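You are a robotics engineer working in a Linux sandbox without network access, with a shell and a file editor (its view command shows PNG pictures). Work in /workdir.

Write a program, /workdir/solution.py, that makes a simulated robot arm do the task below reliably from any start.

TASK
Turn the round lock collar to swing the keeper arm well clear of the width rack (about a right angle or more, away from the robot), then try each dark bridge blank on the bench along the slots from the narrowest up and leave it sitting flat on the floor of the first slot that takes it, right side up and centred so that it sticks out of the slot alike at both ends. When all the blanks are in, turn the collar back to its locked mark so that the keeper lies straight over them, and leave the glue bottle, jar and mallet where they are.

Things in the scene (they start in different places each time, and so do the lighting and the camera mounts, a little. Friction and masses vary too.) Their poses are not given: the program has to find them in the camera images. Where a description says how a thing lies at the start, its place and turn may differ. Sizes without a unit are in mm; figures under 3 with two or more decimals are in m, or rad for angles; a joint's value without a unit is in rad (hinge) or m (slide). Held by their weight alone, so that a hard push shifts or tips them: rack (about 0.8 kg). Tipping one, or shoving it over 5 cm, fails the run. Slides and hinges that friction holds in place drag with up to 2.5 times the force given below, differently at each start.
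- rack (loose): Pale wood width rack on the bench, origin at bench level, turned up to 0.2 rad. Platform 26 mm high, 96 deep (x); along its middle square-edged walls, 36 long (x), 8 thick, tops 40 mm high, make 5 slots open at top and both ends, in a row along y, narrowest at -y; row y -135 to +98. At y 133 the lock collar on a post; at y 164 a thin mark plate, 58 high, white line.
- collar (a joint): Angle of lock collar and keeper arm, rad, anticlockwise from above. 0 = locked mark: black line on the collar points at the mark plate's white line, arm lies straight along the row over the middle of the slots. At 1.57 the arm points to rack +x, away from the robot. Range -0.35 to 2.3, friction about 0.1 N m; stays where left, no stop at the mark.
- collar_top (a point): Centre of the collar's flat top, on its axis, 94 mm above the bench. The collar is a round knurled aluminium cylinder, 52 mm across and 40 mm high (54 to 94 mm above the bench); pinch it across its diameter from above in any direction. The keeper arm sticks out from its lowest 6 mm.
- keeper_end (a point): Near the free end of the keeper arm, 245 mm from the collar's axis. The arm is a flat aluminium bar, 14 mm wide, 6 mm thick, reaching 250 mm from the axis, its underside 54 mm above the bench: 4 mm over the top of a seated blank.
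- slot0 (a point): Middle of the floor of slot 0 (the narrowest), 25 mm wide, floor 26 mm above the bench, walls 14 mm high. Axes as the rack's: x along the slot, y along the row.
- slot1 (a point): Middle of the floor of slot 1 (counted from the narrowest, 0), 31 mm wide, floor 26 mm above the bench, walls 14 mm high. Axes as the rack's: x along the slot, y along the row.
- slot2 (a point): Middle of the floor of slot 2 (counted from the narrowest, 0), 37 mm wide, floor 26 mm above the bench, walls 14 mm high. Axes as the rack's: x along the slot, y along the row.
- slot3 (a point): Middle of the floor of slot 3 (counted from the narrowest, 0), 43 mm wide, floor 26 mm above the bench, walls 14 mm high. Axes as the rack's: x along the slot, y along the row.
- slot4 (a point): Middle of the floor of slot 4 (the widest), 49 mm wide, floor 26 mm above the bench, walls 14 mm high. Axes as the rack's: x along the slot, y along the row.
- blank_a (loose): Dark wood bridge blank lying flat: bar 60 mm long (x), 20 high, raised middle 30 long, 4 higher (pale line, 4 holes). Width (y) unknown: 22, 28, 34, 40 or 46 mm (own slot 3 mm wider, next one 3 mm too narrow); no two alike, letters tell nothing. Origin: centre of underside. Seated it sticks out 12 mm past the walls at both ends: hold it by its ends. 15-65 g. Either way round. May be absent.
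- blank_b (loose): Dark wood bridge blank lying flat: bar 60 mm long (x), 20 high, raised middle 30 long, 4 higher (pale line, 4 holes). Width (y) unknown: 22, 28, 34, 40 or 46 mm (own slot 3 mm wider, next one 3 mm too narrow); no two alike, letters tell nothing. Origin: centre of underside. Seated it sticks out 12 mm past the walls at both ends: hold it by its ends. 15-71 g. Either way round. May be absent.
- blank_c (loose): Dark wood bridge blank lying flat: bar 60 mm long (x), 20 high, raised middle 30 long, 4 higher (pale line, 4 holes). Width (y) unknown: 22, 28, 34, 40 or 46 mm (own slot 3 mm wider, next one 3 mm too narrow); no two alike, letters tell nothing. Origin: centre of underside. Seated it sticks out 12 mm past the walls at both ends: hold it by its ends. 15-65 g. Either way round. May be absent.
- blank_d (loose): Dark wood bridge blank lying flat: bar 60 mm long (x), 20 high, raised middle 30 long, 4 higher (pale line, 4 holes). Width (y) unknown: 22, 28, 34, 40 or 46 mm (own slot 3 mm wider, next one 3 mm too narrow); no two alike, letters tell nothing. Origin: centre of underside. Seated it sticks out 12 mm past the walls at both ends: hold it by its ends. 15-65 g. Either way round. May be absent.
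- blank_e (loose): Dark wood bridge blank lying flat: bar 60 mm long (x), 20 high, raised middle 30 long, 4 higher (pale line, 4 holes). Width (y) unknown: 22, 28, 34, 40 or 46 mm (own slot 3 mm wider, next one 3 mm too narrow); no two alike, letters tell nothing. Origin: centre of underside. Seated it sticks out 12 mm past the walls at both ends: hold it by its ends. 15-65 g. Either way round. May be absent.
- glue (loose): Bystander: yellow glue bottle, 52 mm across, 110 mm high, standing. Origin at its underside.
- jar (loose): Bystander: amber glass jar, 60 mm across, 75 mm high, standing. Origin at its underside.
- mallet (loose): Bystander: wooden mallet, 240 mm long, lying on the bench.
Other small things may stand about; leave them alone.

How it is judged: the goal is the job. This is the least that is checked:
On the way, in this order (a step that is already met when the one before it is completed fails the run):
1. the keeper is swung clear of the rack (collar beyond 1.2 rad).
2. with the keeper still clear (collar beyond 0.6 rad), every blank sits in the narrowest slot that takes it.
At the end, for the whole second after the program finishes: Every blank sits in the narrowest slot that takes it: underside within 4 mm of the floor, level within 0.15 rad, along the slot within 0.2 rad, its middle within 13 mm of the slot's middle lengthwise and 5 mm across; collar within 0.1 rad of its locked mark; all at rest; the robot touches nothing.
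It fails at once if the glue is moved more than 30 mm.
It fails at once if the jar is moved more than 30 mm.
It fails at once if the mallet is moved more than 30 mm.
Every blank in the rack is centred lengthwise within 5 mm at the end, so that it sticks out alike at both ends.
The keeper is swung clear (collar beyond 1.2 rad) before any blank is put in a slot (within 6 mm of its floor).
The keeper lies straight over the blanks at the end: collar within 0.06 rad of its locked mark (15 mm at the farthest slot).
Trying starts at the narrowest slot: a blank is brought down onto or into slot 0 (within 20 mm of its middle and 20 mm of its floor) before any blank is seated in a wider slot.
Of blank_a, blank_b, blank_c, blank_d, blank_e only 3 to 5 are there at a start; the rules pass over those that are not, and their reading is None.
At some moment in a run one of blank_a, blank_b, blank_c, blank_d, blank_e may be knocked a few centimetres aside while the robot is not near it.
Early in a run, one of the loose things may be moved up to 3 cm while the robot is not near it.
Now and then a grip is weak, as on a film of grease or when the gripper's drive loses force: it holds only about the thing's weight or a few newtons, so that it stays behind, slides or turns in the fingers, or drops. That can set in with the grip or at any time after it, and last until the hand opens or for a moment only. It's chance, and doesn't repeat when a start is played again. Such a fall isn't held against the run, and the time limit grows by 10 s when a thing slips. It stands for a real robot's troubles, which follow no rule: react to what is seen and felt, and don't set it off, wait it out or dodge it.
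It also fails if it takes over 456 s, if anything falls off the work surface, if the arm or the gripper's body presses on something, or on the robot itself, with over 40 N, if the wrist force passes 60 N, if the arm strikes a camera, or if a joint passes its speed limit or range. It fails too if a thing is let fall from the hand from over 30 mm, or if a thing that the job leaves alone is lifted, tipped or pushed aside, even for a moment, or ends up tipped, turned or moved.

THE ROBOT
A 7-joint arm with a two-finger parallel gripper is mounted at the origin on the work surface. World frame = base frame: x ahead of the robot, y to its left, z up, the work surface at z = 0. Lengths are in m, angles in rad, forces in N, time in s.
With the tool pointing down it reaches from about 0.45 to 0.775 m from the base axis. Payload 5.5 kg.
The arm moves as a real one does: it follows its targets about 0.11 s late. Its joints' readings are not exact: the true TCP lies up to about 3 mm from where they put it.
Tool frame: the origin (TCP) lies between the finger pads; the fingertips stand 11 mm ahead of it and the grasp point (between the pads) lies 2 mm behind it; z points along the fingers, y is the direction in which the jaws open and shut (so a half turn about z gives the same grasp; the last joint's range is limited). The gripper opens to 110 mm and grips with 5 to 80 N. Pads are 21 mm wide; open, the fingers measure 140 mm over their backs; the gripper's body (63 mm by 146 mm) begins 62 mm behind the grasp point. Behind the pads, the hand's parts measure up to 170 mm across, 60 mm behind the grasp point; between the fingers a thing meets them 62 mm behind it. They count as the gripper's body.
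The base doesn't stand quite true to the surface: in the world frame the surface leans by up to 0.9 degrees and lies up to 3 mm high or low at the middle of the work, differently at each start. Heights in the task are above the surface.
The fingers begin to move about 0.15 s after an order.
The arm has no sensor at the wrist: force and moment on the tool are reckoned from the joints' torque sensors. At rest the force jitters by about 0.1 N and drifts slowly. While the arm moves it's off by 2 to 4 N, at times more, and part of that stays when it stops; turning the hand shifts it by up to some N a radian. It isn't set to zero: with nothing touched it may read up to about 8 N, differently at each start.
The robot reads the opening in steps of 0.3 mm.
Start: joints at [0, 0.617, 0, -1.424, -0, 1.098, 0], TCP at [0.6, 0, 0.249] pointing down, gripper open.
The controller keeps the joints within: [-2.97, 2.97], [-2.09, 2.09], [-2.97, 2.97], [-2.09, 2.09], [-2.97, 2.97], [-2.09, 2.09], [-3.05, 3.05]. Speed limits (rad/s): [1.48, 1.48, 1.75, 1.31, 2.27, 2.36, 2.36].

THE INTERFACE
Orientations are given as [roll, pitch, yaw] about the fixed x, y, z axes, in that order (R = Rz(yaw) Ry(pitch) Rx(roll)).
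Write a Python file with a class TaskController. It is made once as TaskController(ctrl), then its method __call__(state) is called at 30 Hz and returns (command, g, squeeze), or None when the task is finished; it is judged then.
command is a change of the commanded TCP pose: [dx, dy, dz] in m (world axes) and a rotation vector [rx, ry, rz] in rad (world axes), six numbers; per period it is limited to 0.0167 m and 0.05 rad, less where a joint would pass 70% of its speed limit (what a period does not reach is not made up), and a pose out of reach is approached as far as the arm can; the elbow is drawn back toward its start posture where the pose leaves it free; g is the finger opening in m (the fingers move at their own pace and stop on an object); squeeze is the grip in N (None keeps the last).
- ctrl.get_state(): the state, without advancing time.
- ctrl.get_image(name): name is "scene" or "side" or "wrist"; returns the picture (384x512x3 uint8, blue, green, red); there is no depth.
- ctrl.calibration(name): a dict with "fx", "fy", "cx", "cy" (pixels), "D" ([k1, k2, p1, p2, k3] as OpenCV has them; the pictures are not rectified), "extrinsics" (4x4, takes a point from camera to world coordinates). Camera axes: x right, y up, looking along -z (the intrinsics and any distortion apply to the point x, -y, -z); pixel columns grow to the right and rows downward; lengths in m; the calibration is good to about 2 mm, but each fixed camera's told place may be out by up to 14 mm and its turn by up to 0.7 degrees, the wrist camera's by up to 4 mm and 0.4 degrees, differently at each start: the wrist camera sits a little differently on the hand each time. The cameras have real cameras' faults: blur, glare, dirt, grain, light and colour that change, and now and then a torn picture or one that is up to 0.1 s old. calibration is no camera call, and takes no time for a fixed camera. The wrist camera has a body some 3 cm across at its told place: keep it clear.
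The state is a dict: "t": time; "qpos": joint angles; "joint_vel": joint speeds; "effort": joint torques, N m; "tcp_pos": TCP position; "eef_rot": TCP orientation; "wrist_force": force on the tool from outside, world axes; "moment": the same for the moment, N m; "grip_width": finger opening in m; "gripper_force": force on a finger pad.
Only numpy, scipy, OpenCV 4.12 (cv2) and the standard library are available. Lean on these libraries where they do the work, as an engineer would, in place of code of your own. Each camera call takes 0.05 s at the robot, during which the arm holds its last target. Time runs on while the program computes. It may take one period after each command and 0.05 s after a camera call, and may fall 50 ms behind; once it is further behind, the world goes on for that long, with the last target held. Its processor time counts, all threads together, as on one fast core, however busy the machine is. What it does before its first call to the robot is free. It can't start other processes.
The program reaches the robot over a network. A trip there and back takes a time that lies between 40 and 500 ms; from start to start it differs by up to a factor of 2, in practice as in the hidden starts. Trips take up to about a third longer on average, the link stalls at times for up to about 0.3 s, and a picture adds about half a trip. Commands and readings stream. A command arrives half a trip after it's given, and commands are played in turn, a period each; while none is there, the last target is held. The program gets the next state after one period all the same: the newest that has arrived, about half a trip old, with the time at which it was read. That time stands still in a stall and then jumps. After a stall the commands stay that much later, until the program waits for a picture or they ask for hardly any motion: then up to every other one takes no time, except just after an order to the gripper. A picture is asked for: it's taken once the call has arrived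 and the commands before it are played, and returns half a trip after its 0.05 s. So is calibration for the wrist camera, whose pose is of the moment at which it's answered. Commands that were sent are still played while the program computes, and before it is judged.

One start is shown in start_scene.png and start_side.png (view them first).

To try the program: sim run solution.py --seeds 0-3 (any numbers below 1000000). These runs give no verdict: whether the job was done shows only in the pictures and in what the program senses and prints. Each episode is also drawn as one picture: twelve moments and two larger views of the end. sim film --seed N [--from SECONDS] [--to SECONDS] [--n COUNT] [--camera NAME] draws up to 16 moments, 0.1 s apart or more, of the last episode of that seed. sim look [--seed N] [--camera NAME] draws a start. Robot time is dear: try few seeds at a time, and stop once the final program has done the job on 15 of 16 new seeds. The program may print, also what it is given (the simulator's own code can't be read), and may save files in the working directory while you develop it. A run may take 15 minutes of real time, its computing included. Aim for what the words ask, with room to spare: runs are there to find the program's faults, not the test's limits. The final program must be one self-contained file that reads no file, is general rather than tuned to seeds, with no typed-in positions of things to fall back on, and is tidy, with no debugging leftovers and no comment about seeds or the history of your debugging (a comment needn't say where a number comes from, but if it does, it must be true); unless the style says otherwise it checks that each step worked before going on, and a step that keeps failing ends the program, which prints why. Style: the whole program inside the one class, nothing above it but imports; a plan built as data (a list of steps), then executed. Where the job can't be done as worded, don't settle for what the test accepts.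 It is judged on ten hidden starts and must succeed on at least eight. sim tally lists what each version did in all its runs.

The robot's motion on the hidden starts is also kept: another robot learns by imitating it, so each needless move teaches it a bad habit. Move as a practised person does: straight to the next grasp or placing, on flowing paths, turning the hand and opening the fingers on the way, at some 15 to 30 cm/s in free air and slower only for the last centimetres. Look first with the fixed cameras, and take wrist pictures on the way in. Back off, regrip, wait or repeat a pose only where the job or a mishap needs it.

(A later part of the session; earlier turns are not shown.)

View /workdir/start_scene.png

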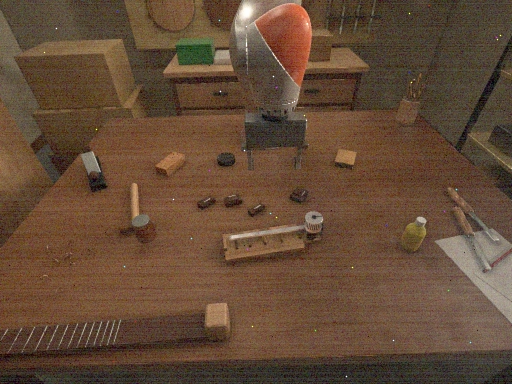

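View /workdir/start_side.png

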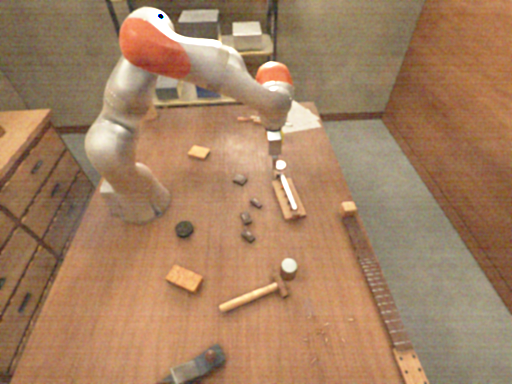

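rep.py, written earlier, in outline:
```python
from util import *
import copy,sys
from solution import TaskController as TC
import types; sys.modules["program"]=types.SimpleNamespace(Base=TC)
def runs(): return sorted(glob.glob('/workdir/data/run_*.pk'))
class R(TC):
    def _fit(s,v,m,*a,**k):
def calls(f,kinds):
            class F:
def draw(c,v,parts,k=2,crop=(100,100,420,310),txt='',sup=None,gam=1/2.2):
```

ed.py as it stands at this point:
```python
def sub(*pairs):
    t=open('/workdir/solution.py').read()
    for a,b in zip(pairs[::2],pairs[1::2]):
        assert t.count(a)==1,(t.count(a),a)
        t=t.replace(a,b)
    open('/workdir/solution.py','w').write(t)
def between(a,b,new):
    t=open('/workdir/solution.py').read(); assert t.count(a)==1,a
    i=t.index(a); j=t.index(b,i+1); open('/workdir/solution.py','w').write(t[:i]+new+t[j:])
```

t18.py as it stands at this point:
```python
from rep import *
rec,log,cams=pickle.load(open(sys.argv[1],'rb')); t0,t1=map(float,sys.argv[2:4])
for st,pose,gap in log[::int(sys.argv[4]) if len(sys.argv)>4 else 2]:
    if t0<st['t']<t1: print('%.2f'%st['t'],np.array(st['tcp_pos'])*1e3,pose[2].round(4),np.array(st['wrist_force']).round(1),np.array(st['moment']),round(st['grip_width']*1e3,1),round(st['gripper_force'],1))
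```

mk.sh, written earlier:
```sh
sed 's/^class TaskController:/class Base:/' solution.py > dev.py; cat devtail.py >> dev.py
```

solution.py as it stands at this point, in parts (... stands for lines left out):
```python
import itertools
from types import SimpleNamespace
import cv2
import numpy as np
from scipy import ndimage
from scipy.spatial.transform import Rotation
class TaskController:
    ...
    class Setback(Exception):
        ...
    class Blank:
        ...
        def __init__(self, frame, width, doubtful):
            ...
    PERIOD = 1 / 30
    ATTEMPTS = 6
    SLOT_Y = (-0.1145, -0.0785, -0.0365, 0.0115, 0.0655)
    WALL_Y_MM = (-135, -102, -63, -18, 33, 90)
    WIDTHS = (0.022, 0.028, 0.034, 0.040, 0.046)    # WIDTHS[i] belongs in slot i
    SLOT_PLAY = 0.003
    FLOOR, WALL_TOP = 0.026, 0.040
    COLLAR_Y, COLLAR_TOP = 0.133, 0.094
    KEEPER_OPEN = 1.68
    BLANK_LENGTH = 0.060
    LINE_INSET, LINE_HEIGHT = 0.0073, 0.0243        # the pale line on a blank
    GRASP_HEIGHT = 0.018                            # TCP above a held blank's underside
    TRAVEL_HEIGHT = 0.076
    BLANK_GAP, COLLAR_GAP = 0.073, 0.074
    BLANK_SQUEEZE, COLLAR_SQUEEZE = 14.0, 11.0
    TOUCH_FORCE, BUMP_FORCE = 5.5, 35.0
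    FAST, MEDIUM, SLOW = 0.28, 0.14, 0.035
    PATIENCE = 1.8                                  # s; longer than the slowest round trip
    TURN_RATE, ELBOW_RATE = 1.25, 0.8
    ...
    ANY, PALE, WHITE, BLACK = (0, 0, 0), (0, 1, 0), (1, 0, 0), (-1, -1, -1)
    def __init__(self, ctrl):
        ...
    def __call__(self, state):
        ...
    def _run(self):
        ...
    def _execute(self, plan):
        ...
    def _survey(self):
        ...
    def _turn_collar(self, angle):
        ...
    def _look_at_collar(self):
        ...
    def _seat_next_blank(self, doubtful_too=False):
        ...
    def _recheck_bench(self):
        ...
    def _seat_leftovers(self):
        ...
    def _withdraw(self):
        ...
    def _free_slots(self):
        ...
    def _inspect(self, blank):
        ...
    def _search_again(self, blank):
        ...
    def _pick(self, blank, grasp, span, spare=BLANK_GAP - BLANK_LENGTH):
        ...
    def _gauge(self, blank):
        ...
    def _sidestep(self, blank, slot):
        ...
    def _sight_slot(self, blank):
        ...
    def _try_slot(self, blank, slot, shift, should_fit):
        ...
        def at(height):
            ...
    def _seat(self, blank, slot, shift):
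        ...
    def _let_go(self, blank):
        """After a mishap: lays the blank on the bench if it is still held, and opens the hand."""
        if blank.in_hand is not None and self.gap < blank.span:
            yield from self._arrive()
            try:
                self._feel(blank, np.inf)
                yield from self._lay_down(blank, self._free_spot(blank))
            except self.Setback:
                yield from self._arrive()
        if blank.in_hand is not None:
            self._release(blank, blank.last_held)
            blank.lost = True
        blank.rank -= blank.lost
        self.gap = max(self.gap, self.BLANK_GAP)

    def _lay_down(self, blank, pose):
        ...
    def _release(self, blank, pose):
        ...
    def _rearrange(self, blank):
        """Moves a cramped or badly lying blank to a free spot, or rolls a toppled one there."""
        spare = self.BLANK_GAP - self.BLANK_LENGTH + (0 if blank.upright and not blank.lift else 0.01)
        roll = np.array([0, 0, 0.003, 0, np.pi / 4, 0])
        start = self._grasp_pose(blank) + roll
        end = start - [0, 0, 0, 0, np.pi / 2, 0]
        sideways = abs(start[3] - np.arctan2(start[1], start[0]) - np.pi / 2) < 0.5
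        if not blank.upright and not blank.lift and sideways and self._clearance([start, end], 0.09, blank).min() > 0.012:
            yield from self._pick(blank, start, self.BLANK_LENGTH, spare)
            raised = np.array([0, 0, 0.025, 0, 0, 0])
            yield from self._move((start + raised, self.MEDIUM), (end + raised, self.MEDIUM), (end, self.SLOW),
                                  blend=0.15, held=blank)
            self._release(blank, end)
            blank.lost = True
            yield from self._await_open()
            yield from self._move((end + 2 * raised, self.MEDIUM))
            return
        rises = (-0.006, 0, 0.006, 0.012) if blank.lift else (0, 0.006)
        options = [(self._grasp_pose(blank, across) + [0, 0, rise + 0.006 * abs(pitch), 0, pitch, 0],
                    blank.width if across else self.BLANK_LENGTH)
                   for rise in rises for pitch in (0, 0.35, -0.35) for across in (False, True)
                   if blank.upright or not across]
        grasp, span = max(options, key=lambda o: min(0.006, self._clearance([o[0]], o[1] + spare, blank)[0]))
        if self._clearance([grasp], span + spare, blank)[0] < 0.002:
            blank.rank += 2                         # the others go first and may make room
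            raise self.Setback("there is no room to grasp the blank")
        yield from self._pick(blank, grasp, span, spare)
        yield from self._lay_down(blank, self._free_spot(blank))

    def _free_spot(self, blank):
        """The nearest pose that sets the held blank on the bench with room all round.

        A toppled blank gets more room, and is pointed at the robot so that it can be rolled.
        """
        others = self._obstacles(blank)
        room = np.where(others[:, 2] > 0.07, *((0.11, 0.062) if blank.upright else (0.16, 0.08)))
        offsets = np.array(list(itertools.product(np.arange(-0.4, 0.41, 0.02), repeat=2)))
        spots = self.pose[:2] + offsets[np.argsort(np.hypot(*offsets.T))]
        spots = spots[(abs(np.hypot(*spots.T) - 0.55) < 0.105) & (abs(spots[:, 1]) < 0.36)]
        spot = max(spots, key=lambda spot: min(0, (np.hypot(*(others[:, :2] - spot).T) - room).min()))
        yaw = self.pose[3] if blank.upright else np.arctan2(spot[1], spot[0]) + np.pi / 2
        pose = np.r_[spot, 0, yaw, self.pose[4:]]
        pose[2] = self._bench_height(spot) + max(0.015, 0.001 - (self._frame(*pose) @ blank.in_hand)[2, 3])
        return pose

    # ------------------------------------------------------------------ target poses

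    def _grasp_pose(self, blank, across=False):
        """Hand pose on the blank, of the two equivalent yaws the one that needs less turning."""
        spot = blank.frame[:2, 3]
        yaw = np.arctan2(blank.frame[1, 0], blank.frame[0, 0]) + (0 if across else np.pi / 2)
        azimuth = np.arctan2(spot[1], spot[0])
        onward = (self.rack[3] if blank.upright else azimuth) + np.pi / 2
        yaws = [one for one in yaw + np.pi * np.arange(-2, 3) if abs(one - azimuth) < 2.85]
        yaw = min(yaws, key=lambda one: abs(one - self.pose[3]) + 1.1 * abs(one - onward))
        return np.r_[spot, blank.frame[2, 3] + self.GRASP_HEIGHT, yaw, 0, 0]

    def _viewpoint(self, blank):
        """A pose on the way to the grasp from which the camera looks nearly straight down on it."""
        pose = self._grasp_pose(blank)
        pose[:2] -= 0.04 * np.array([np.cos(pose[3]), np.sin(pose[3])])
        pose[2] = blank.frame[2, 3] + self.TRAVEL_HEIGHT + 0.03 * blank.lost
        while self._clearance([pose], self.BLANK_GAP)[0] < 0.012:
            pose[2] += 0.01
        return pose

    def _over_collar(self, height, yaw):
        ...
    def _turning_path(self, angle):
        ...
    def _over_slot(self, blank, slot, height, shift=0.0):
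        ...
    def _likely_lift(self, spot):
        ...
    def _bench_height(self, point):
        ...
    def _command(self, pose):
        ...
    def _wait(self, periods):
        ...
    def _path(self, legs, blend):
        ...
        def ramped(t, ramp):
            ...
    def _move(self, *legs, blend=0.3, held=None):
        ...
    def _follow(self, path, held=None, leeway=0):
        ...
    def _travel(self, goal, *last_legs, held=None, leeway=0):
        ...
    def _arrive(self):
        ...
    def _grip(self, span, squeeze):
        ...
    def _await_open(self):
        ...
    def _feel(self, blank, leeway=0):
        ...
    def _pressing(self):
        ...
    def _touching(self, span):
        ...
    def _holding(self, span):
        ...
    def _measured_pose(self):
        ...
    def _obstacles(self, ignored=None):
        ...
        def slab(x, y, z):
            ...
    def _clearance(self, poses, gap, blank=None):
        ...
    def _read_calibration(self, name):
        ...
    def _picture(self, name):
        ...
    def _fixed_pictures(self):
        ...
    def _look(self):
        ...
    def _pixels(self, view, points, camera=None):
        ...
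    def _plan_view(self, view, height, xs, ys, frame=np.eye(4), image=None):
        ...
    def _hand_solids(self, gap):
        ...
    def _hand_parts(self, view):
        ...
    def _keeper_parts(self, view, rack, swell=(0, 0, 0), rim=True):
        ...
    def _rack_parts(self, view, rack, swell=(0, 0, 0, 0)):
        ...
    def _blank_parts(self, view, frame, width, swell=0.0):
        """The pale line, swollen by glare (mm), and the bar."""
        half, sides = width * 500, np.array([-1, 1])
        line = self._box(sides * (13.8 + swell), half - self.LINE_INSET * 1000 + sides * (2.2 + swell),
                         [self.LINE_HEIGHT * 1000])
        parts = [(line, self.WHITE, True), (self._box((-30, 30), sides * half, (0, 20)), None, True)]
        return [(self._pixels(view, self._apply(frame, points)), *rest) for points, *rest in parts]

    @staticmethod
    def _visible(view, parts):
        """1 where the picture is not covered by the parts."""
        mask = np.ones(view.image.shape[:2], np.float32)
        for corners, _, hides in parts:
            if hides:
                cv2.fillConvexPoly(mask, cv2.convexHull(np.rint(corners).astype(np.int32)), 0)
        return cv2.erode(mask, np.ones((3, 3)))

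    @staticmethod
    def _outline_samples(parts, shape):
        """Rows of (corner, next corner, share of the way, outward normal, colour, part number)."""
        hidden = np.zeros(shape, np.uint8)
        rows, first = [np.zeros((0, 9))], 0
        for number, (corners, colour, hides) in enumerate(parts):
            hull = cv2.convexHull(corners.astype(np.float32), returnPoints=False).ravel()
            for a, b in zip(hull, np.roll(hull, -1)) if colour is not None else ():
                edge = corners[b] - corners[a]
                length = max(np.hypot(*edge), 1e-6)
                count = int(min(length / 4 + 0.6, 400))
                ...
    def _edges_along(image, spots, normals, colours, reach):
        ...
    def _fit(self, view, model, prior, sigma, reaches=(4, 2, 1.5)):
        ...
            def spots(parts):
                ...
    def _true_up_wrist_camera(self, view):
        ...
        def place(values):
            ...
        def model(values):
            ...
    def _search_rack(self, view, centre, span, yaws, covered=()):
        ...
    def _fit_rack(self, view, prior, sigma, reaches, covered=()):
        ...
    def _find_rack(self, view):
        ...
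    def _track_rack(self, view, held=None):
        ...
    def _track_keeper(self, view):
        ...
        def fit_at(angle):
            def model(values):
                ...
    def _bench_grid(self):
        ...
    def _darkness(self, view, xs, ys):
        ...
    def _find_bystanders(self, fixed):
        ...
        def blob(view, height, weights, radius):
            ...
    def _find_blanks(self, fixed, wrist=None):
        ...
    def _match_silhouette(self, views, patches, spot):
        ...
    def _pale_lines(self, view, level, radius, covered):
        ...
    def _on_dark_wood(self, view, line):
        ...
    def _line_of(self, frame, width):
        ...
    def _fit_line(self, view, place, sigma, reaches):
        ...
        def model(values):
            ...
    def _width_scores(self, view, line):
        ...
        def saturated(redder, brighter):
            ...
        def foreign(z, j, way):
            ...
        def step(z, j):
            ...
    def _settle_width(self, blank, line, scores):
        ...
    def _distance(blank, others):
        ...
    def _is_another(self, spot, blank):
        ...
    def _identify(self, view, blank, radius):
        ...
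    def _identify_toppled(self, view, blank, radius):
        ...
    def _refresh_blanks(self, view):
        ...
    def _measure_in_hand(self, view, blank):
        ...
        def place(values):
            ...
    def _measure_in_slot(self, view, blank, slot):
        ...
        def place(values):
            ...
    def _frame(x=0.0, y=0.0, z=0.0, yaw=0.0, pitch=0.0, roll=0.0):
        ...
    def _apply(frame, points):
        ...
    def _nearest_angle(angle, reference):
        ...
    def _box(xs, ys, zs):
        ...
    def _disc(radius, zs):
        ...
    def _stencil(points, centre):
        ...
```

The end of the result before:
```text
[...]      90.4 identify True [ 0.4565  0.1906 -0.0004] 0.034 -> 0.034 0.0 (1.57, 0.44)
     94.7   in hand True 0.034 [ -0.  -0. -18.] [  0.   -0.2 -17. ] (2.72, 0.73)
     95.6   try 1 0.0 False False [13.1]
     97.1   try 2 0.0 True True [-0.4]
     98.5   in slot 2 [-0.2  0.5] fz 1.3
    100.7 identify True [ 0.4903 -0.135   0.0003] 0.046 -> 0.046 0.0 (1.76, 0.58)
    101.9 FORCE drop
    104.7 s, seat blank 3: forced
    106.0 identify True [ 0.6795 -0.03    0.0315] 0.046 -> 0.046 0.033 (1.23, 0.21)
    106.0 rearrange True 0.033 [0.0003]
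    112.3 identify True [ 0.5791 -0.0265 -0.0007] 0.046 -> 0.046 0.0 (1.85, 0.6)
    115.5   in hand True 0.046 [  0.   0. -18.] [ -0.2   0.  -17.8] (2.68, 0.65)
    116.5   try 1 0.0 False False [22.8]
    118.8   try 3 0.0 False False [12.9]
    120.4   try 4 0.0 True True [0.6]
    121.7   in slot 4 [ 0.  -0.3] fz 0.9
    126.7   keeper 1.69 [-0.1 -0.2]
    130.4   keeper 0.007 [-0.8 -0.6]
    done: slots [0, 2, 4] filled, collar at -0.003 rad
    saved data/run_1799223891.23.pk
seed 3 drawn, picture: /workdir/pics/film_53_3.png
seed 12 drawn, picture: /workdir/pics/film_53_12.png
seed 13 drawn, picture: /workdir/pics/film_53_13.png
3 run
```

```bash
cd /workdir && cat > t23.py <<'E'
from rep import *
for f,tt in (('data/run_1799223866.58.pk',28.5),('data/run_1799223852.78.pk',34.5)):
    for c,v,w,a,t in calls(f,('identify',)):
        if abs(t-tt)<.15 and a[1]>.03:
            b=a[0]; c._identify(v,*a); b.upright=False
            s=c._grasp_pose(b)+[0,0,.003,0,np.pi/4,0]; e=s-[0,0,0,0,np.pi/2,0]
            print(s,np.arctan2(s[1],s[0])+np.pi/2,c._clearance([s,e],.09,b)*1e3,c.pose)
E
python3 t23.py; sim film --seed 13 --from 48 --to 60 --n 12 --camera side
```

```text
[ 0.45 -0.35  0.02  0.91  0.79  0.  ] 0.9094217504770781 [11.65 16.34] [ 0.43 -0.38  0.07  0.91 -0.   -0.  ]
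[0.48 0.14 0.02 1.86 0.79 0.  ] 1.862954516981699 [13.49  9.1 ] [ 0.49  0.1   0.08  1.86 -0.   -0.  ]
picture: /workdir/pics/part_4_13.png
```

```bash
cd /workdir && cat > e.py <<'E'
from ed import *
between("    def _free_spot(","    # ------------------------------------------------------------------ target poses",'''    def _free_spot(self, blank):
        """The nearest pose that sets the held blank on the bench with room all round.

        A toppled blank is pointed at the robot and given room for the hand to roll it.
        """
        offsets = np.array(list(itertools.product(np.arange(-0.4, 0.41, 0.025), repeat=2)))
        spots = self.pose[:2] + offsets[np.argsort(np.hypot(*offsets.T))]
        spots = spots[(abs(np.hypot(*spots.T) - 0.55) < 0.105) & (abs(spots[:, 1]) < 0.36)]
        poses = np.array([[*spot, self._bench_height(spot), *self.pose[3:]] for spot in spots])
        others = self._obstacles(blank)
        room = np.where(others[:, 2] > 0.07, 0.11, 0.062)
        spare = [(np.hypot(*(others[:, :2] - spot).T) - room).min() for spot in spots]
        if not blank.upright:
            poses[:, 3] = np.arctan2(spots[:, 1], spots[:, 0]) + np.pi / 2
            for rolled in self._roll_poses(poses * [1, 1, 1, 1, 0, 0] + [0, 0, self.GRASP_HEIGHT, 0, 0, 0]):
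                spare = np.minimum(spare, self._clearance(rolled, 0.09, blank) - 0.014)
        pose = poses[np.minimum(spare, 0).argmax()]
        pose[2] += max(0.015, 0.001 - (self._frame(0, 0, 0, *pose[3:]) @ blank.in_hand)[2, 3])
        return pose

''')
sub("""        roll = np.array([0, 0, 0.003, 0, np.pi / 4, 0])
        start = self._grasp_pose(blank) + roll
        end = start - [0, 0, 0, 0, np.pi / 2, 0]
""","""        start, end = self._roll_poses(self._grasp_pose(blank))
""",
"""        if not blank.upright and not blank.lift and sideways and self._clearance([start, end], 0.09, blank).min() > 0.012:
""","""        if not (blank.upright or blank.lift) and sideways and self._clearance([start, end], 0.09, blank).min() > 0.007:
""",
"    def _viewpoint(self","""    @staticmethod
    def _roll_poses(grasp):
        \"\"\"Where the hand begins and ends a quarter roll about the line between its pads.\"\"\"
        return [grasp + [0, 0, 0.003, 0, pitch, 0] for pitch in (np.pi / 4, -np.pi / 4)]

    def _viewpoint(self""",
"""        if blank.in_hand is not None and self.gap < blank.span:
""","""        blank.rank -= blank.in_hand is not None
        if blank.in_hand is not None and self.gap < blank.span:
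""","        blank.rank -= blank.lost\n","","blank.rank += 2                         #","blank.rank += 1                         #")
E
python3 e.py; sh mk.sh; cat dev.py mistail.py > mis.py; mv data/run_* r3/; sim run mis.py --seeds 4,12 | grep -v "rack d"; sim run dev.py --seeds 10,11,15| grep -v "rack d"
```

View /workdir/pics/part_4_13.png

```text
seed 4: ran (111.77 s, 1.23 s of it while the program computed)
  peaks (forces smoothed over 0.04 s; joint_speed as a share of its limit): {'wrist_N': 21.67, 'joint_speed': 0.57}
  printed:
      4.5   keeper 0.149 [ 0.1 -0.5]
      8.1   keeper 1.688 [ 0.  -0.4]
     11.4 identify True [ 0.4112 -0.1349  0.0037] 0.022 -> 0.022 0.0 (2.7, 1.08)
     12.7 FORCE tilt
    16.3 s, seat blank 1: forced
     17.6 identify False [ 0.6345 -0.107   0.0356] 0.022 -> 0.022 0.033 (2.7, 1.08)
     18.3 identify False [ 0.6345 -0.107   0.0356] 0.022 -> 0.022 0.033 (2.7, 1.08)
     18.3 toppled True [ 0.6359 -0.115   0.0356] 0.033
     18.3 rearrange False 0.033 [0.0137]
     23.5 identify True [ 0.4406 -0.1031  0.0035] 0.022 -> 0.022 0.0 (2.52, 1.1)
     26.9   in hand False 0.022 [  0.   0. -18.] [  0.   0. -18.] (2.52, 1.1)
     27.7   in hand False 0.022 [  0.   0. -18.] [  0.   0. -18.] (2.52, 1.1)
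    29.3 s, seat blank 1: the blank has shifted in the fingers
     30.6 identify True [ 0.6082 -0.2134  0.0031] 0.022 -> 0.022 0.0 (2.7, 1.08)
     31.7 FORCE topple
     34.9 identify True [ 0.533  -0.2883  0.0037] 0.022 -> 0.022 0.0 (2.72, 1.03)
     34.9 rearrange False 0.0 [0.0367]
    39.7 s, seat blank 1: the grip has gone weak
     42.4 identify True [ 0.5332 -0.2882  0.0037] 0.022 -> 0.022 0.0 (2.72, 1.05)
     45.5   in hand True 0.022 [  0.   0. -18.] [ -0.2  -0.2 -17.9] (3.75, 1.08)
     46.5   try 0 0.0 True True [0.7]
     47.7   in slot 0 [ 0.  -0.6] fz 0.8
     50.5 identify True [0.559  0.2738 0.0008] 0.028 -> 0.028 0.0 (2.07, 0.66)
     51.7 FORCE drop
    54.5 s, seat blank 2: forced
     55.8 identify False [0.6434 0.0212 0.0342] 0.028 -> 0.028 0.033 (2.07, 0.66)
     56.6 identify False [0.6434 0.0212 0.0342] 0.028 -> 0.028 0.033 (2.07, 0.66)
     56.6 toppled True [0.6485 0.0155 0.0342] 0.033
     56.6 rearrange False 0.033 [0.0002]
    60.0 s, seat blank 2: the fingers did not close on what was expected
     62.1 identify False [0.6485 0.0155 0.0342] 0.028 -> 0.028 0.033 (2.07, 0.66)
     62.9 identify False [0.6485 0.0155 0.0342] 0.028 -> 0.028 0.033 (2.07, 0.66)
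     62.9 toppled True [0.6541 0.0165 0.0342] 0.033
     62.9 rearrange False 0.033 [0.0048]
    65.3 s, seat blank 2: the fingers did not close on what was expected
     67.2 identify True [0.6532 0.0144 0.0342] 0.028 -> 0.04 0.033 (1.64, 0.63)
     67.2 rearrange True 0.033 [0.0114]
     72.6 identify True [ 0.5017 -0.0729  0.0022] 0.04 -> 0.028 0.0 (2.55, 0.94)
     75.9   in hand True 0.028 [  0.   0. -18.] [ -0.2  -0.1 -17.3] (3.5, 1.03)
     76.8   try 1 0.0 True True [1.2]
     78.1   in slot 1 [-0.1  0.3] fz 1.5
     80.8 identify True [ 0.459  -0.1896  0.0041] 0.034 -> 0.034 0.0 (2.11, 0.78)
     84.7   in hand True 0.034 [  0.  -0. -18.] [ -0.   -0.  -18.4] (3.09, 1.13)
     85.7   try 2 0.0 True True [-0.2]
     86.9   in slot 2 [-0.2  0. ] fz -0.5
     89.3 identify True [0.5069 0.0196 0.0032] 0.034 -> 0.04 0.0 (2.13, 0.37)
     92.9   in hand True 0.04 [ -0.   0. -18.] [ -0.1   0.1 -18.4] (3.04, 0.65)
     93.9   try 3 0.0 True True [-0.2]
     95.2   in slot 3 [-0.5  0.4] fz 0.5
     97.4 identify True [0.4488 0.1223 0.0039] 0.046 -> 0.046 0.0 (2.25, 0.79)
    100.9   in hand True 0.046 [  0.   0. -18.] [  0.   -0.1 -18.5] (3.15, 0.87)
    101.8   try 4 0.0 True True [0.7]
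    103.1   in slot 4 [-0.5  0.3] fz 1.5
    104.4   keeper 1.695 [ 0.1 -0.2]
    108.0   keeper 0.007 [ 0.  -0.5]
    done: slots [0, 1, 2, 3, 4] filled, collar at -0.006 rad
    saved data/run_1799223990.64.pk
seed 12: ran (162.32 s, 1.48 s of it while the program computed)
  peaks (forces smoothed over 0.04 s; joint_speed as a share of its limit): {'wrist_N': 24.1, 'joint_speed': 0.64}
  printed:
      4.6   keeper -0.06 [-0.5 -0.7]
      8.3   keeper 1.677 [-0.8  0.5]
     11.7 identify True [0.4398 0.0665 0.0006] 0.022 -> 0.022 0.0 (3.05, 1.2)
     12.8 FORCE tilt
    17.2 s, seat blank 1: the grip has gone weak
     19.2 identify True [0.4398 0.0671 0.0005] 0.022 -> 0.022 0.0 (2.78, 1.02)
     22.8   in hand True 0.022 [  0.   0. -18.] [  0.5  -0.3 -20.5] (4.0, 1.18)
     25.1   try 0 0.0 True True [0.9]
     26.3   in slot 0 [-1.4  0.3] fz 2.0
     28.2 identify True [0.4762 0.1433 0.    ] 0.022 -> 0.028 0.0 (3.07, 1.16)
     29.4 FORCE topple
     32.9 identify True [ 0.4509  0.0928 -0.    ] 0.028 -> 0.028 0.0 (2.84, 1.16)
     32.9 rearrange False 0.0 [0.0684]
    40.6 s, seat blank 2: forced
     43.0 identify False [ 0.4467  0.1134 -0.0001] 0.028 -> 0.028 0.0 (2.84, 1.16)
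     43.8 identify False [ 0.4467  0.1134 -0.0001] 0.028 -> 0.028 0.0 (2.84, 1.16)
     43.8 toppled True [ 0.4507  0.1034 -0.0001] 0.0
     43.8 rearrange False 0.0 [0.0693]
     54.2 identify False [ 0.4464  0.1239 -0.0001] 0.028 -> 0.028 0.0 (2.84, 1.16)
     54.9 identify False [ 0.4464  0.1239 -0.0001] 0.028 -> 0.028 0.0 (2.84, 1.16)
     54.9 toppled True [ 0.4484  0.1119 -0.0001] 0.0
     54.9 rearrange False 0.0 [0.0716]
     65.2 identify False [ 0.444   0.1325 -0.0002] 0.028 -> 0.028 0.0 (2.84, 1.16)
     65.9 identify False [ 0.444   0.1325 -0.0002] 0.028 -> 0.028 0.0 (2.84, 1.16)
     65.9 toppled True [ 0.444   0.1205 -0.0001] 0.0
     65.9 rearrange False 0.0 [0.0753]
     76.6 identify True [ 0.4403  0.1299 -0.0002] 0.028 -> 0.028 0.0 (2.78, 0.8)
     79.8   in hand True 0.028 [  0.   0. -18.] [ -0.   0. -19.] (3.82, 1.06)
    82.8 s, seat blank 2: the grip has gone weak
     84.1 identify True [ 0.6147 -0.1009  0.0015] 0.028 -> 0.028 0.0 (2.95, 0.76)
     85.2 FORCE drop
    87.8 s, seat blank 2: forced
     89.1 identify False [0.6148 0.1234 0.0341] 0.028 -> 0.028 0.033 (2.95, 0.76)
     89.8 identify False [0.6148 0.1234 0.0341] 0.028 -> 0.028 0.033 (2.95, 0.76)
     89.8 toppled True [0.618  0.1124 0.0342] 0.033
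     89.8 rearrange False 0.033 [0.0051]
     94.7 identify False [0.468  0.0624 0.0003] 0.028 -> 0.028 0.0 (2.95, 0.76)
     95.3 identify False [0.468  0.0624 0.0003] 0.028 -> 0.028 0.0 (2.95, 0.76)
     95.3 toppled True [0.47   0.0524 0.0004] 0.0
     95.3 rearrange False 0.0 [0.0474]
    105.6 identify False [0.4656 0.073  0.0003] 0.028 -> 0.028 0.0 (2.95, 0.76)
    106.3 identify False [0.4656 0.073  0.0003] 0.028 -> 0.028 0.0 (2.95, 0.76)
    106.3 toppled True [0.4656 0.061  0.0003] 0.0
    106.3 rearrange False 0.0 [0.0529]
    116.8 identify False [0.4613 0.0815 0.0003] 0.028 -> 0.028 0.0 (2.95, 0.76)
    117.4 identify False [0.4613 0.0815 0.0003] 0.028 -> 0.028 0.0 (2.95, 0.76)
    117.4 toppled True [0.4613 0.0695 0.0003] 0.0
    117.4 rearrange False 0.0 [0.0583]
    127.8 identify True [0.4577 0.0787 0.0002] 0.028 -> 0.028 0.0 (2.77, 0.73)
    131.0   in hand True 0.028 [ -0.   0. -18.] [ -0.1   0.  -18.8] (3.81, 1.01)
    131.9   try 1 0.0 True True [0.6]
    133.1   in slot 1 [-0.  -0.2] fz 1.0
    135.5 identify True [ 0.5835 -0.225   0.0015] 0.04 -> 0.04 0.0 (2.69, 0.55)
    138.9   in hand True 0.04 [  0.   0. -18.] [ -0.1   0.  -17. ] (3.7, 0.78)
    139.8   try 2 0.0 False False [22.0]
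    141.3   try 3 0.0 True True [0.7]
    142.5   in slot 3 [0.  0.4] fz 0.3
    144.8 identify True [ 0.4597  0.2865 -0.0002] 0.046 -> 0.046 0.0 (2.54, 0.89)
    148.3   in hand True 0.046 [ -0.   0. -18.] [  0.    0.1 -19.3] (3.48, 1.17)
    149.1   try 2 0.0 False False [20.5]
    151.5   try 4 0.0 True True [-1.7]
    152.8   in slot 4 [-0.1 -0.2] fz -0.1
    155.0   keeper 1.681 [-0.5 -0.1]
    158.8   keeper 0.01 [-0.2 -0.8]
    done: slots [0, 1, 3, 4] filled, collar at -0.005 rad
    saved data/run_1799224006.75.pk
seed 4 drawn, picture: /workdir/pics/film_55_4.png
seed 12 drawn, picture: /workdir/pics/film_55_12.png
2 run
seed 10: ran (68.21 s, 0.82 s of it while the program computed)
  peaks (forces smoothed over 0.04 s; joint_speed as a share of its limit): {'wrist_N': 25.47, 'joint_speed': 0.56}
  printed:
      4.7   keeper 0.006 [-0.  -0.6]
      8.7   keeper 1.681 [ 0.6 -1.1]
     11.5 identify True [0.5464 0.0828 0.0003] 0.028 -> 0.034 0.0 (2.55, 0.98)
     15.3   in hand True 0.034 [  0.   0. -18.] [ -0.2  -0.  -16.2] (3.97, 1.43)
     16.3   try 0 0.0 False False [22.1]
     17.6   try 1 0.0 False False [12.2]
     19.2   try 2 0.0 True True [2.7]
     20.6   in slot 2 [-0.1  0.7] fz 3.9
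     22.9 identify True [ 0.5099 -0.2723  0.0011] 0.04 -> 0.04 0.0 (2.34, 0.74)
     26.2   in hand True 0.04 [  0.   0. -18.] [ -0.1   0.2 -17.4] (3.74, 1.42)
    29.4 s, seat blank 2: the grip has gone weak
     31.0 identify True [ 0.5413 -0.2156  0.0018] 0.04 -> 0.04 0.0 (2.49, 0.72)
     34.3   in hand True 0.04 [  0.   0. -18.] [ -0.    0.1 -18.2] (3.85, 1.4)
     35.3   try 0 0.0 False False [17.4]
     36.7   try 1 -0.0 False False [20.9]
     39.1   try 3 0.0 True True [-1.4]
     40.5   in slot 3 [-0.6  0.3] fz -1.1
     43.8 identify True [0.4092 0.3767 0.0046] 0.046 -> 0.046 0.0 (2.26, 0.79)
     45.1 identify True [0.4093 0.3767 0.0043] 0.046 -> 0.046 0.0 (2.52, 0.8)
     50.1   in hand True 0.046 [  0.   0. -18.] [  0.    0.  -17.3] (3.49, 0.97)
     52.0   try 0 0.0 False False [0.2, 21.1]
     53.4   try 1 -0.0025 False False [23.8]
     56.3   try 4 0.0 True True [2.5]
     57.6   in slot 4 [0.  0.4] fz 2.3
     60.5   keeper 1.69 [ 0.2 -0.2]
     64.6   keeper 0.011 [-0.4 -0.9]
    done: slots [2, 3, 4] filled, collar at -0.009 rad
    saved data/run_1799224047.26.pk
seed 11: ran (65.76 s, 0.98 s of it while the program computed)
  peaks (forces smoothed over 0.04 s; joint_speed as a share of its limit): {'wrist_N': 24.39, 'joint_speed': 0.55}
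  printed:
      4.8   keeper -0.108 [-0.1 -0.2]
      8.9   keeper 1.681 [-0.3  0.2]
     11.7 identify True [ 0.4297 -0.021  -0.0022] 0.022 -> 0.022 0.0 (2.44, 0.67)
     15.1   in hand True 0.022 [  0.   0. -18.] [ -0.1  -0.1 -19.1] (3.53, 1.26)
     16.3   try 0 0.0 True True [-1.1]
     17.6   in slot 0 [-0.1  0.5] fz -1.7
     20.3 identify True [ 0.4105  0.1983 -0.0027] 0.028 -> 0.028 0.0 (2.02, 0.27)
     24.5   in hand True 0.028 [  0.   0. -18.] [ -0.1   0.1 -19. ] (2.8, 0.37)
     25.6   try 1 0.0 True True [0.7]
     27.1   in slot 1 [-0.1 -0.4] fz 0.0
     29.6 identify True [ 0.4622 -0.3439 -0.0018] 0.034 -> 0.04 0.0 (2.41, 0.99)
     30.9 identify True [ 0.4622 -0.3435 -0.0016] 0.04 -> 0.04 0.0 (2.38, 0.61)
     34.7   in hand True 0.04 [ -0.   0. -18.] [ -0.3  -0.  -18.3] (3.37, 0.63)
     35.7   try 2 0.0 False False [22.1]
     37.3   try 3 0.0 True True [-0.1]
     38.6   in slot 3 [-0.1  0.3] fz 1.4
     40.6 identify True [ 0.4327 -0.1775 -0.0027] 0.034 -> 0.034 0.0 (2.43, 1.13)
     43.8   in hand True 0.034 [ -0.   0. -18.] [ -0.2  -0.  -18.7] (3.26, 1.09)
     44.9   try 2 0.0 True True [-0.5]
     46.3   in slot 2 [-0.   0.4] fz -0.4
     49.6 identify True [ 0.4199  0.3876 -0.005 ] 0.046 -> 0.046 0.0 (2.72, 1.29)
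     54.4   in hand True 0.046 [  0.   0. -18.] [ -0.3  -0.1 -18.3] (3.43, 1.15)
     55.4   try 4 0.0 True True [-0.1]
     56.7   in slot 4 [-0.1 -0. ] fz -0.1
     58.2   keeper 1.68 [-0.2 -0.3]
     62.1   keeper 0.004 [-0.  -0.1]
    done: slots [0, 1, 2, 3, 4] filled, collar at 0.004 rad
    saved data/run_1799224044.38.pk
seed 15: ran (45.93 s, 0.85 s of it while the program computed)
  peaks (forces smoothed over 0.04 s; joint_speed as a share of its limit): {'wrist_N': 23.84, 'joint_speed': 0.49}
  printed:
      4.8   keeper -0.012 [-0.5 -0.7]
      8.8   keeper 1.68 [ 0.3 -0.3]
     12.7 identify True [ 0.5761 -0.3005 -0.0017] 0.022 -> 0.022 0.0 (2.31, 0.5)
     16.1   in hand True 0.022 [ -0.   0. -18.] [ -0.1  -0.  -20. ] (3.52, 1.02)
     17.1   try 0 0.0 True True [1.9]
     18.3   in slot 0 [-0.1 -0.5] fz 3.1
     21.1 identify True [ 0.4186  0.3864 -0.0002] 0.034 -> 0.028 0.0 (1.54, 0.06)
     25.2   in hand True 0.028 [  0.   0. -18.] [ -0.1  -0.2 -15.9] (2.58, 0.35)
     26.2   try 1 0.0 True True [0.5]
     27.4   in slot 1 [0.  0.6] fz 1.8
     29.6 identify True [ 0.4658 -0.1592 -0.0023] 0.034 -> 0.034 0.0 (2.16, 0.73)
     33.2   in hand True 0.034 [ -0.   0. -18.] [ -0.2  -0.1 -19.3] (3.14, 1.08)
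     34.2   try 2 0.0 True True [0.6]
     35.6   in slot 2 [-0.1 -0.2] fz 1.0
     38.8   keeper 1.682 [-0.4 -0.2]
     42.6   keeper 0.007 [-0.7 -0.4]
    done: slots [0, 1, 2] filled, collar at -0.014 rad
    saved data/run_1799224032.91.pk
seed 10 drawn, picture: /workdir/pics/film_58_10.png
seed 11 drawn, picture: /workdir/pics/film_58_11.png
seed 15 drawn, picture: /workdir/pics/film_58_15.png
3 run
```

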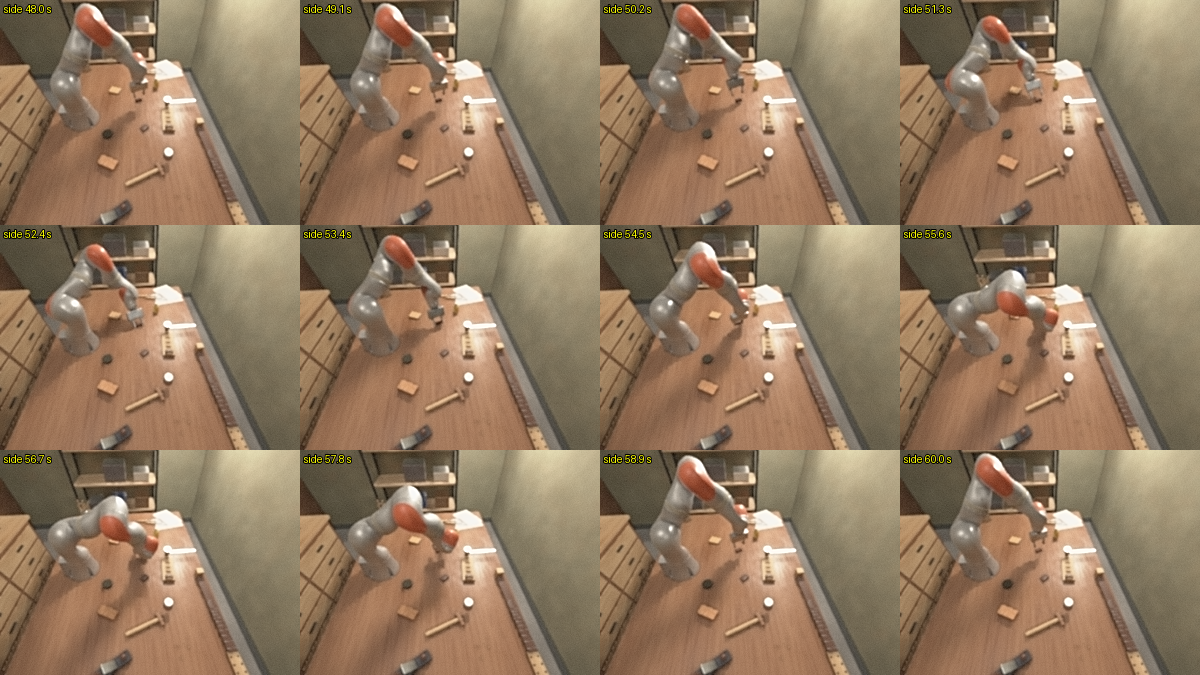

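```bash
cd /workdir && cat > t24.py <<'E'
from rep import *
rows=[];keep=[]
for f in sorted(glob.glob('r3/*.pk'))+runs():
    pend=None
    for c,v,w,a,t in calls(f,('hand','slot')):
        b=a[0]
        if w=='hand':
            h=b.scores.copy()
            if c._measure_in_hand(v,b): pend=(b.scores.copy(),h,f[-12:],t,v,b)
        elif pend is not None:
            s,h,ff,tt,vv,bb=pend; k=a[1]; pend=None
            m=lambda s:(s[k,0]-s[k+1:].max() if k<4 else 9,s[k,0]-s[:k].max() if k else 9,s[k,0]-s[k,1])
            rows.append((*m(s),*m(h),k,tt)); keep.append(ff)
R=np.array(rows); print(len(R))
for col in (0,1,2):
    for i in np.argsort(R[:,col])[:7]: print(col,R[i],keep[i])
E
python3 t24.py; python3 t18.py data/run_1799224006.75.pk 23.2 25.3 3
```

```text
73
0 [ 0.06 -0.01  1.29 -0.1  -0.3   1.16  2.   28.89] 223561.15.pk
0 [ 0.16  0.65  1.83  0.01  0.37  1.53  1.   19.77] 223561.15.pk
0 [ 0.35  0.82  1.8   0.06  0.37  1.21  1.   25.22] 224032.91.pk
0 [ 0.37  0.64  2.19  0.27  0.38  1.66  1.   24.54] 224044.38.pk
0 [ 0.44  0.74  1.69  0.58  0.6   1.02  2.   17.21] 223216.26.pk
0 [ 0.45  0.76  1.23  0.57  0.48  0.94  1.   29.7 ] 222976.15.pk
0 [ 0.45  0.6   1.68  0.5   0.5   1.46  2.   37.97] 222976.15.pk
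1 [ 0.06 -0.01  1.29 -0.1  -0.3   1.16  2.   28.89] 223561.15.pk
1 [ 9.    0.5   1.48  9.    0.28  1.02  4.   63.52] 223231.95.pk
1 [ 9.    0.53  1.76  9.    0.29  1.29  4.   69.35] 222976.15.pk
1 [ 0.45  0.6   1.68  0.5   0.5   1.46  2.   37.97] 222976.15.pk
1 [ 0.84  0.62  1.92  0.68  0.47  1.4   1.   13.51] 223217.75.pk
1 [ 1.06  0.63  2.82  0.93  0.61  2.16  3.   34.7 ] 224044.38.pk
1 [ 0.37  0.64  2.19  0.27  0.38  1.66  1.   24.54] 224044.38.pk
2 [ 0.45  0.76  1.23  0.57  0.48  0.94  1.   29.7 ] 222976.15.pk
2 [ 0.06 -0.01  1.29 -0.1  -0.3   1.16  2.   28.89] 223561.15.pk
2 [ 0.72  0.7   1.42  0.62  0.41  0.82  3.   35.13] 223217.75.pk
2 [ 9.    0.5   1.48  9.    0.28  1.02  4.   63.52] 223231.95.pk
2 [ 0.61  9.    1.5  -0.03  9.    0.71  0.   20.78] 222976.15.pk
2 [ 0.83  9.    1.65  0.7   9.    0.89  0.   13.07] 223561.15.pk
2 [ 0.45  0.6   1.68  0.5   0.5   1.46  2.   37.97] 222976.15.pk
23.32 [608.8  -12.25  68.99] 0.0572 [ 1.9  1.5 -1.5] [-0.31  0.51  0.43] 60.0 14.0
23.43 [608.82 -12.65  63.51] 0.0572 [ 2.   1.8 -1.2] [-0.35  0.54  0.47] 60.0 14.0
23.52 [608.89 -12.71  59.97] 0.0572 [ 2.3  1.7 -0.8] [-0.4   0.54  0.51] 60.0 14.0
23.62 [608.88 -12.73  57.48] 0.0572 [ 2.4  2.4 -1.4] [-0.49  0.58  0.59] 60.0 14.0
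23.72 [608.92 -12.72  56.81] 0.0572 [ 2.2  2.7 -1.2] [-0.5   0.67  0.64] 60.0 14.0
23.82 [608.93 -12.73  56.69] 0.0572 [ 2.8  2.7 -1.3] [-0.49  0.76  0.67] 60.0 14.0
23.92 [608.95 -12.73  56.68] 0.0572 [ 2.9  2.7 -1.3] [-0.5   0.77  0.67] 60.0 14.0
24.02 [608.95 -12.73  56.68] 0.0572 [ 2.7  2.8 -1.3] [-0.49  0.78  0.68] 60.0 14.0
24.12 [608.95 -12.74  56.68] 0.0572 [ 2.7  2.6 -1.1] [-0.49  0.8   0.67] 60.0 14.0
24.21 [608.95 -12.74  56.68] 0.0572 [ 2.7  2.8 -1.5] [-0.51  0.8   0.68] 60.0 14.0
24.33 [608.95 -12.74  56.68] 0.0572 [ 2.8  2.6 -1.6] [-0.5   0.8   0.69] 60.0 14.0
24.36 [608.95 -12.74  56.68] 0.0572 [ 3.   2.6 -1.4] [-0.51  0.8   0.68] 60.0 14.0
24.45 [608.96 -12.74  56.69] 0.0572 [ 3.   2.7 -1.3] [-0.5   0.79  0.68] 60.0 14.0
24.62 [608.95 -12.73  56.68] 0.0572 [ 3.1  2.7 -1.2] [-0.5   0.8   0.68] 60.0 14.0
24.72 [608.95 -12.74  56.68] 0.0572 [ 3.   2.6 -1.2] [-0.51  0.8   0.69] 60.0 14.0
24.82 [608.95 -12.73  56.68] 0.0572 [ 2.9  2.7 -1.4] [-0.51  0.8   0.69] 60.0 14.0
24.90 [608.94 -12.74  56.68] 0.0572 [ 2.8  2.6 -1.2] [-0.51  0.81  0.69] 60.0 14.0
25.01 [608.95 -12.74  56.68] 0.0572 [ 2.9  2.8 -1.4] [-0.51  0.81  0.7 ] 60.0 14.0
25.13 [608.95 -12.74  56.68] 0.0572 [ 3.1  2.8 -1.3] [-0.52  0.81  0.7 ] 60.0 14.0
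25.22 [608.95 -12.74  56.69] 0.0547 [ 2.9  2.6 -1.2] [-0.51  0.8   0.69] 60.0 14.0
```

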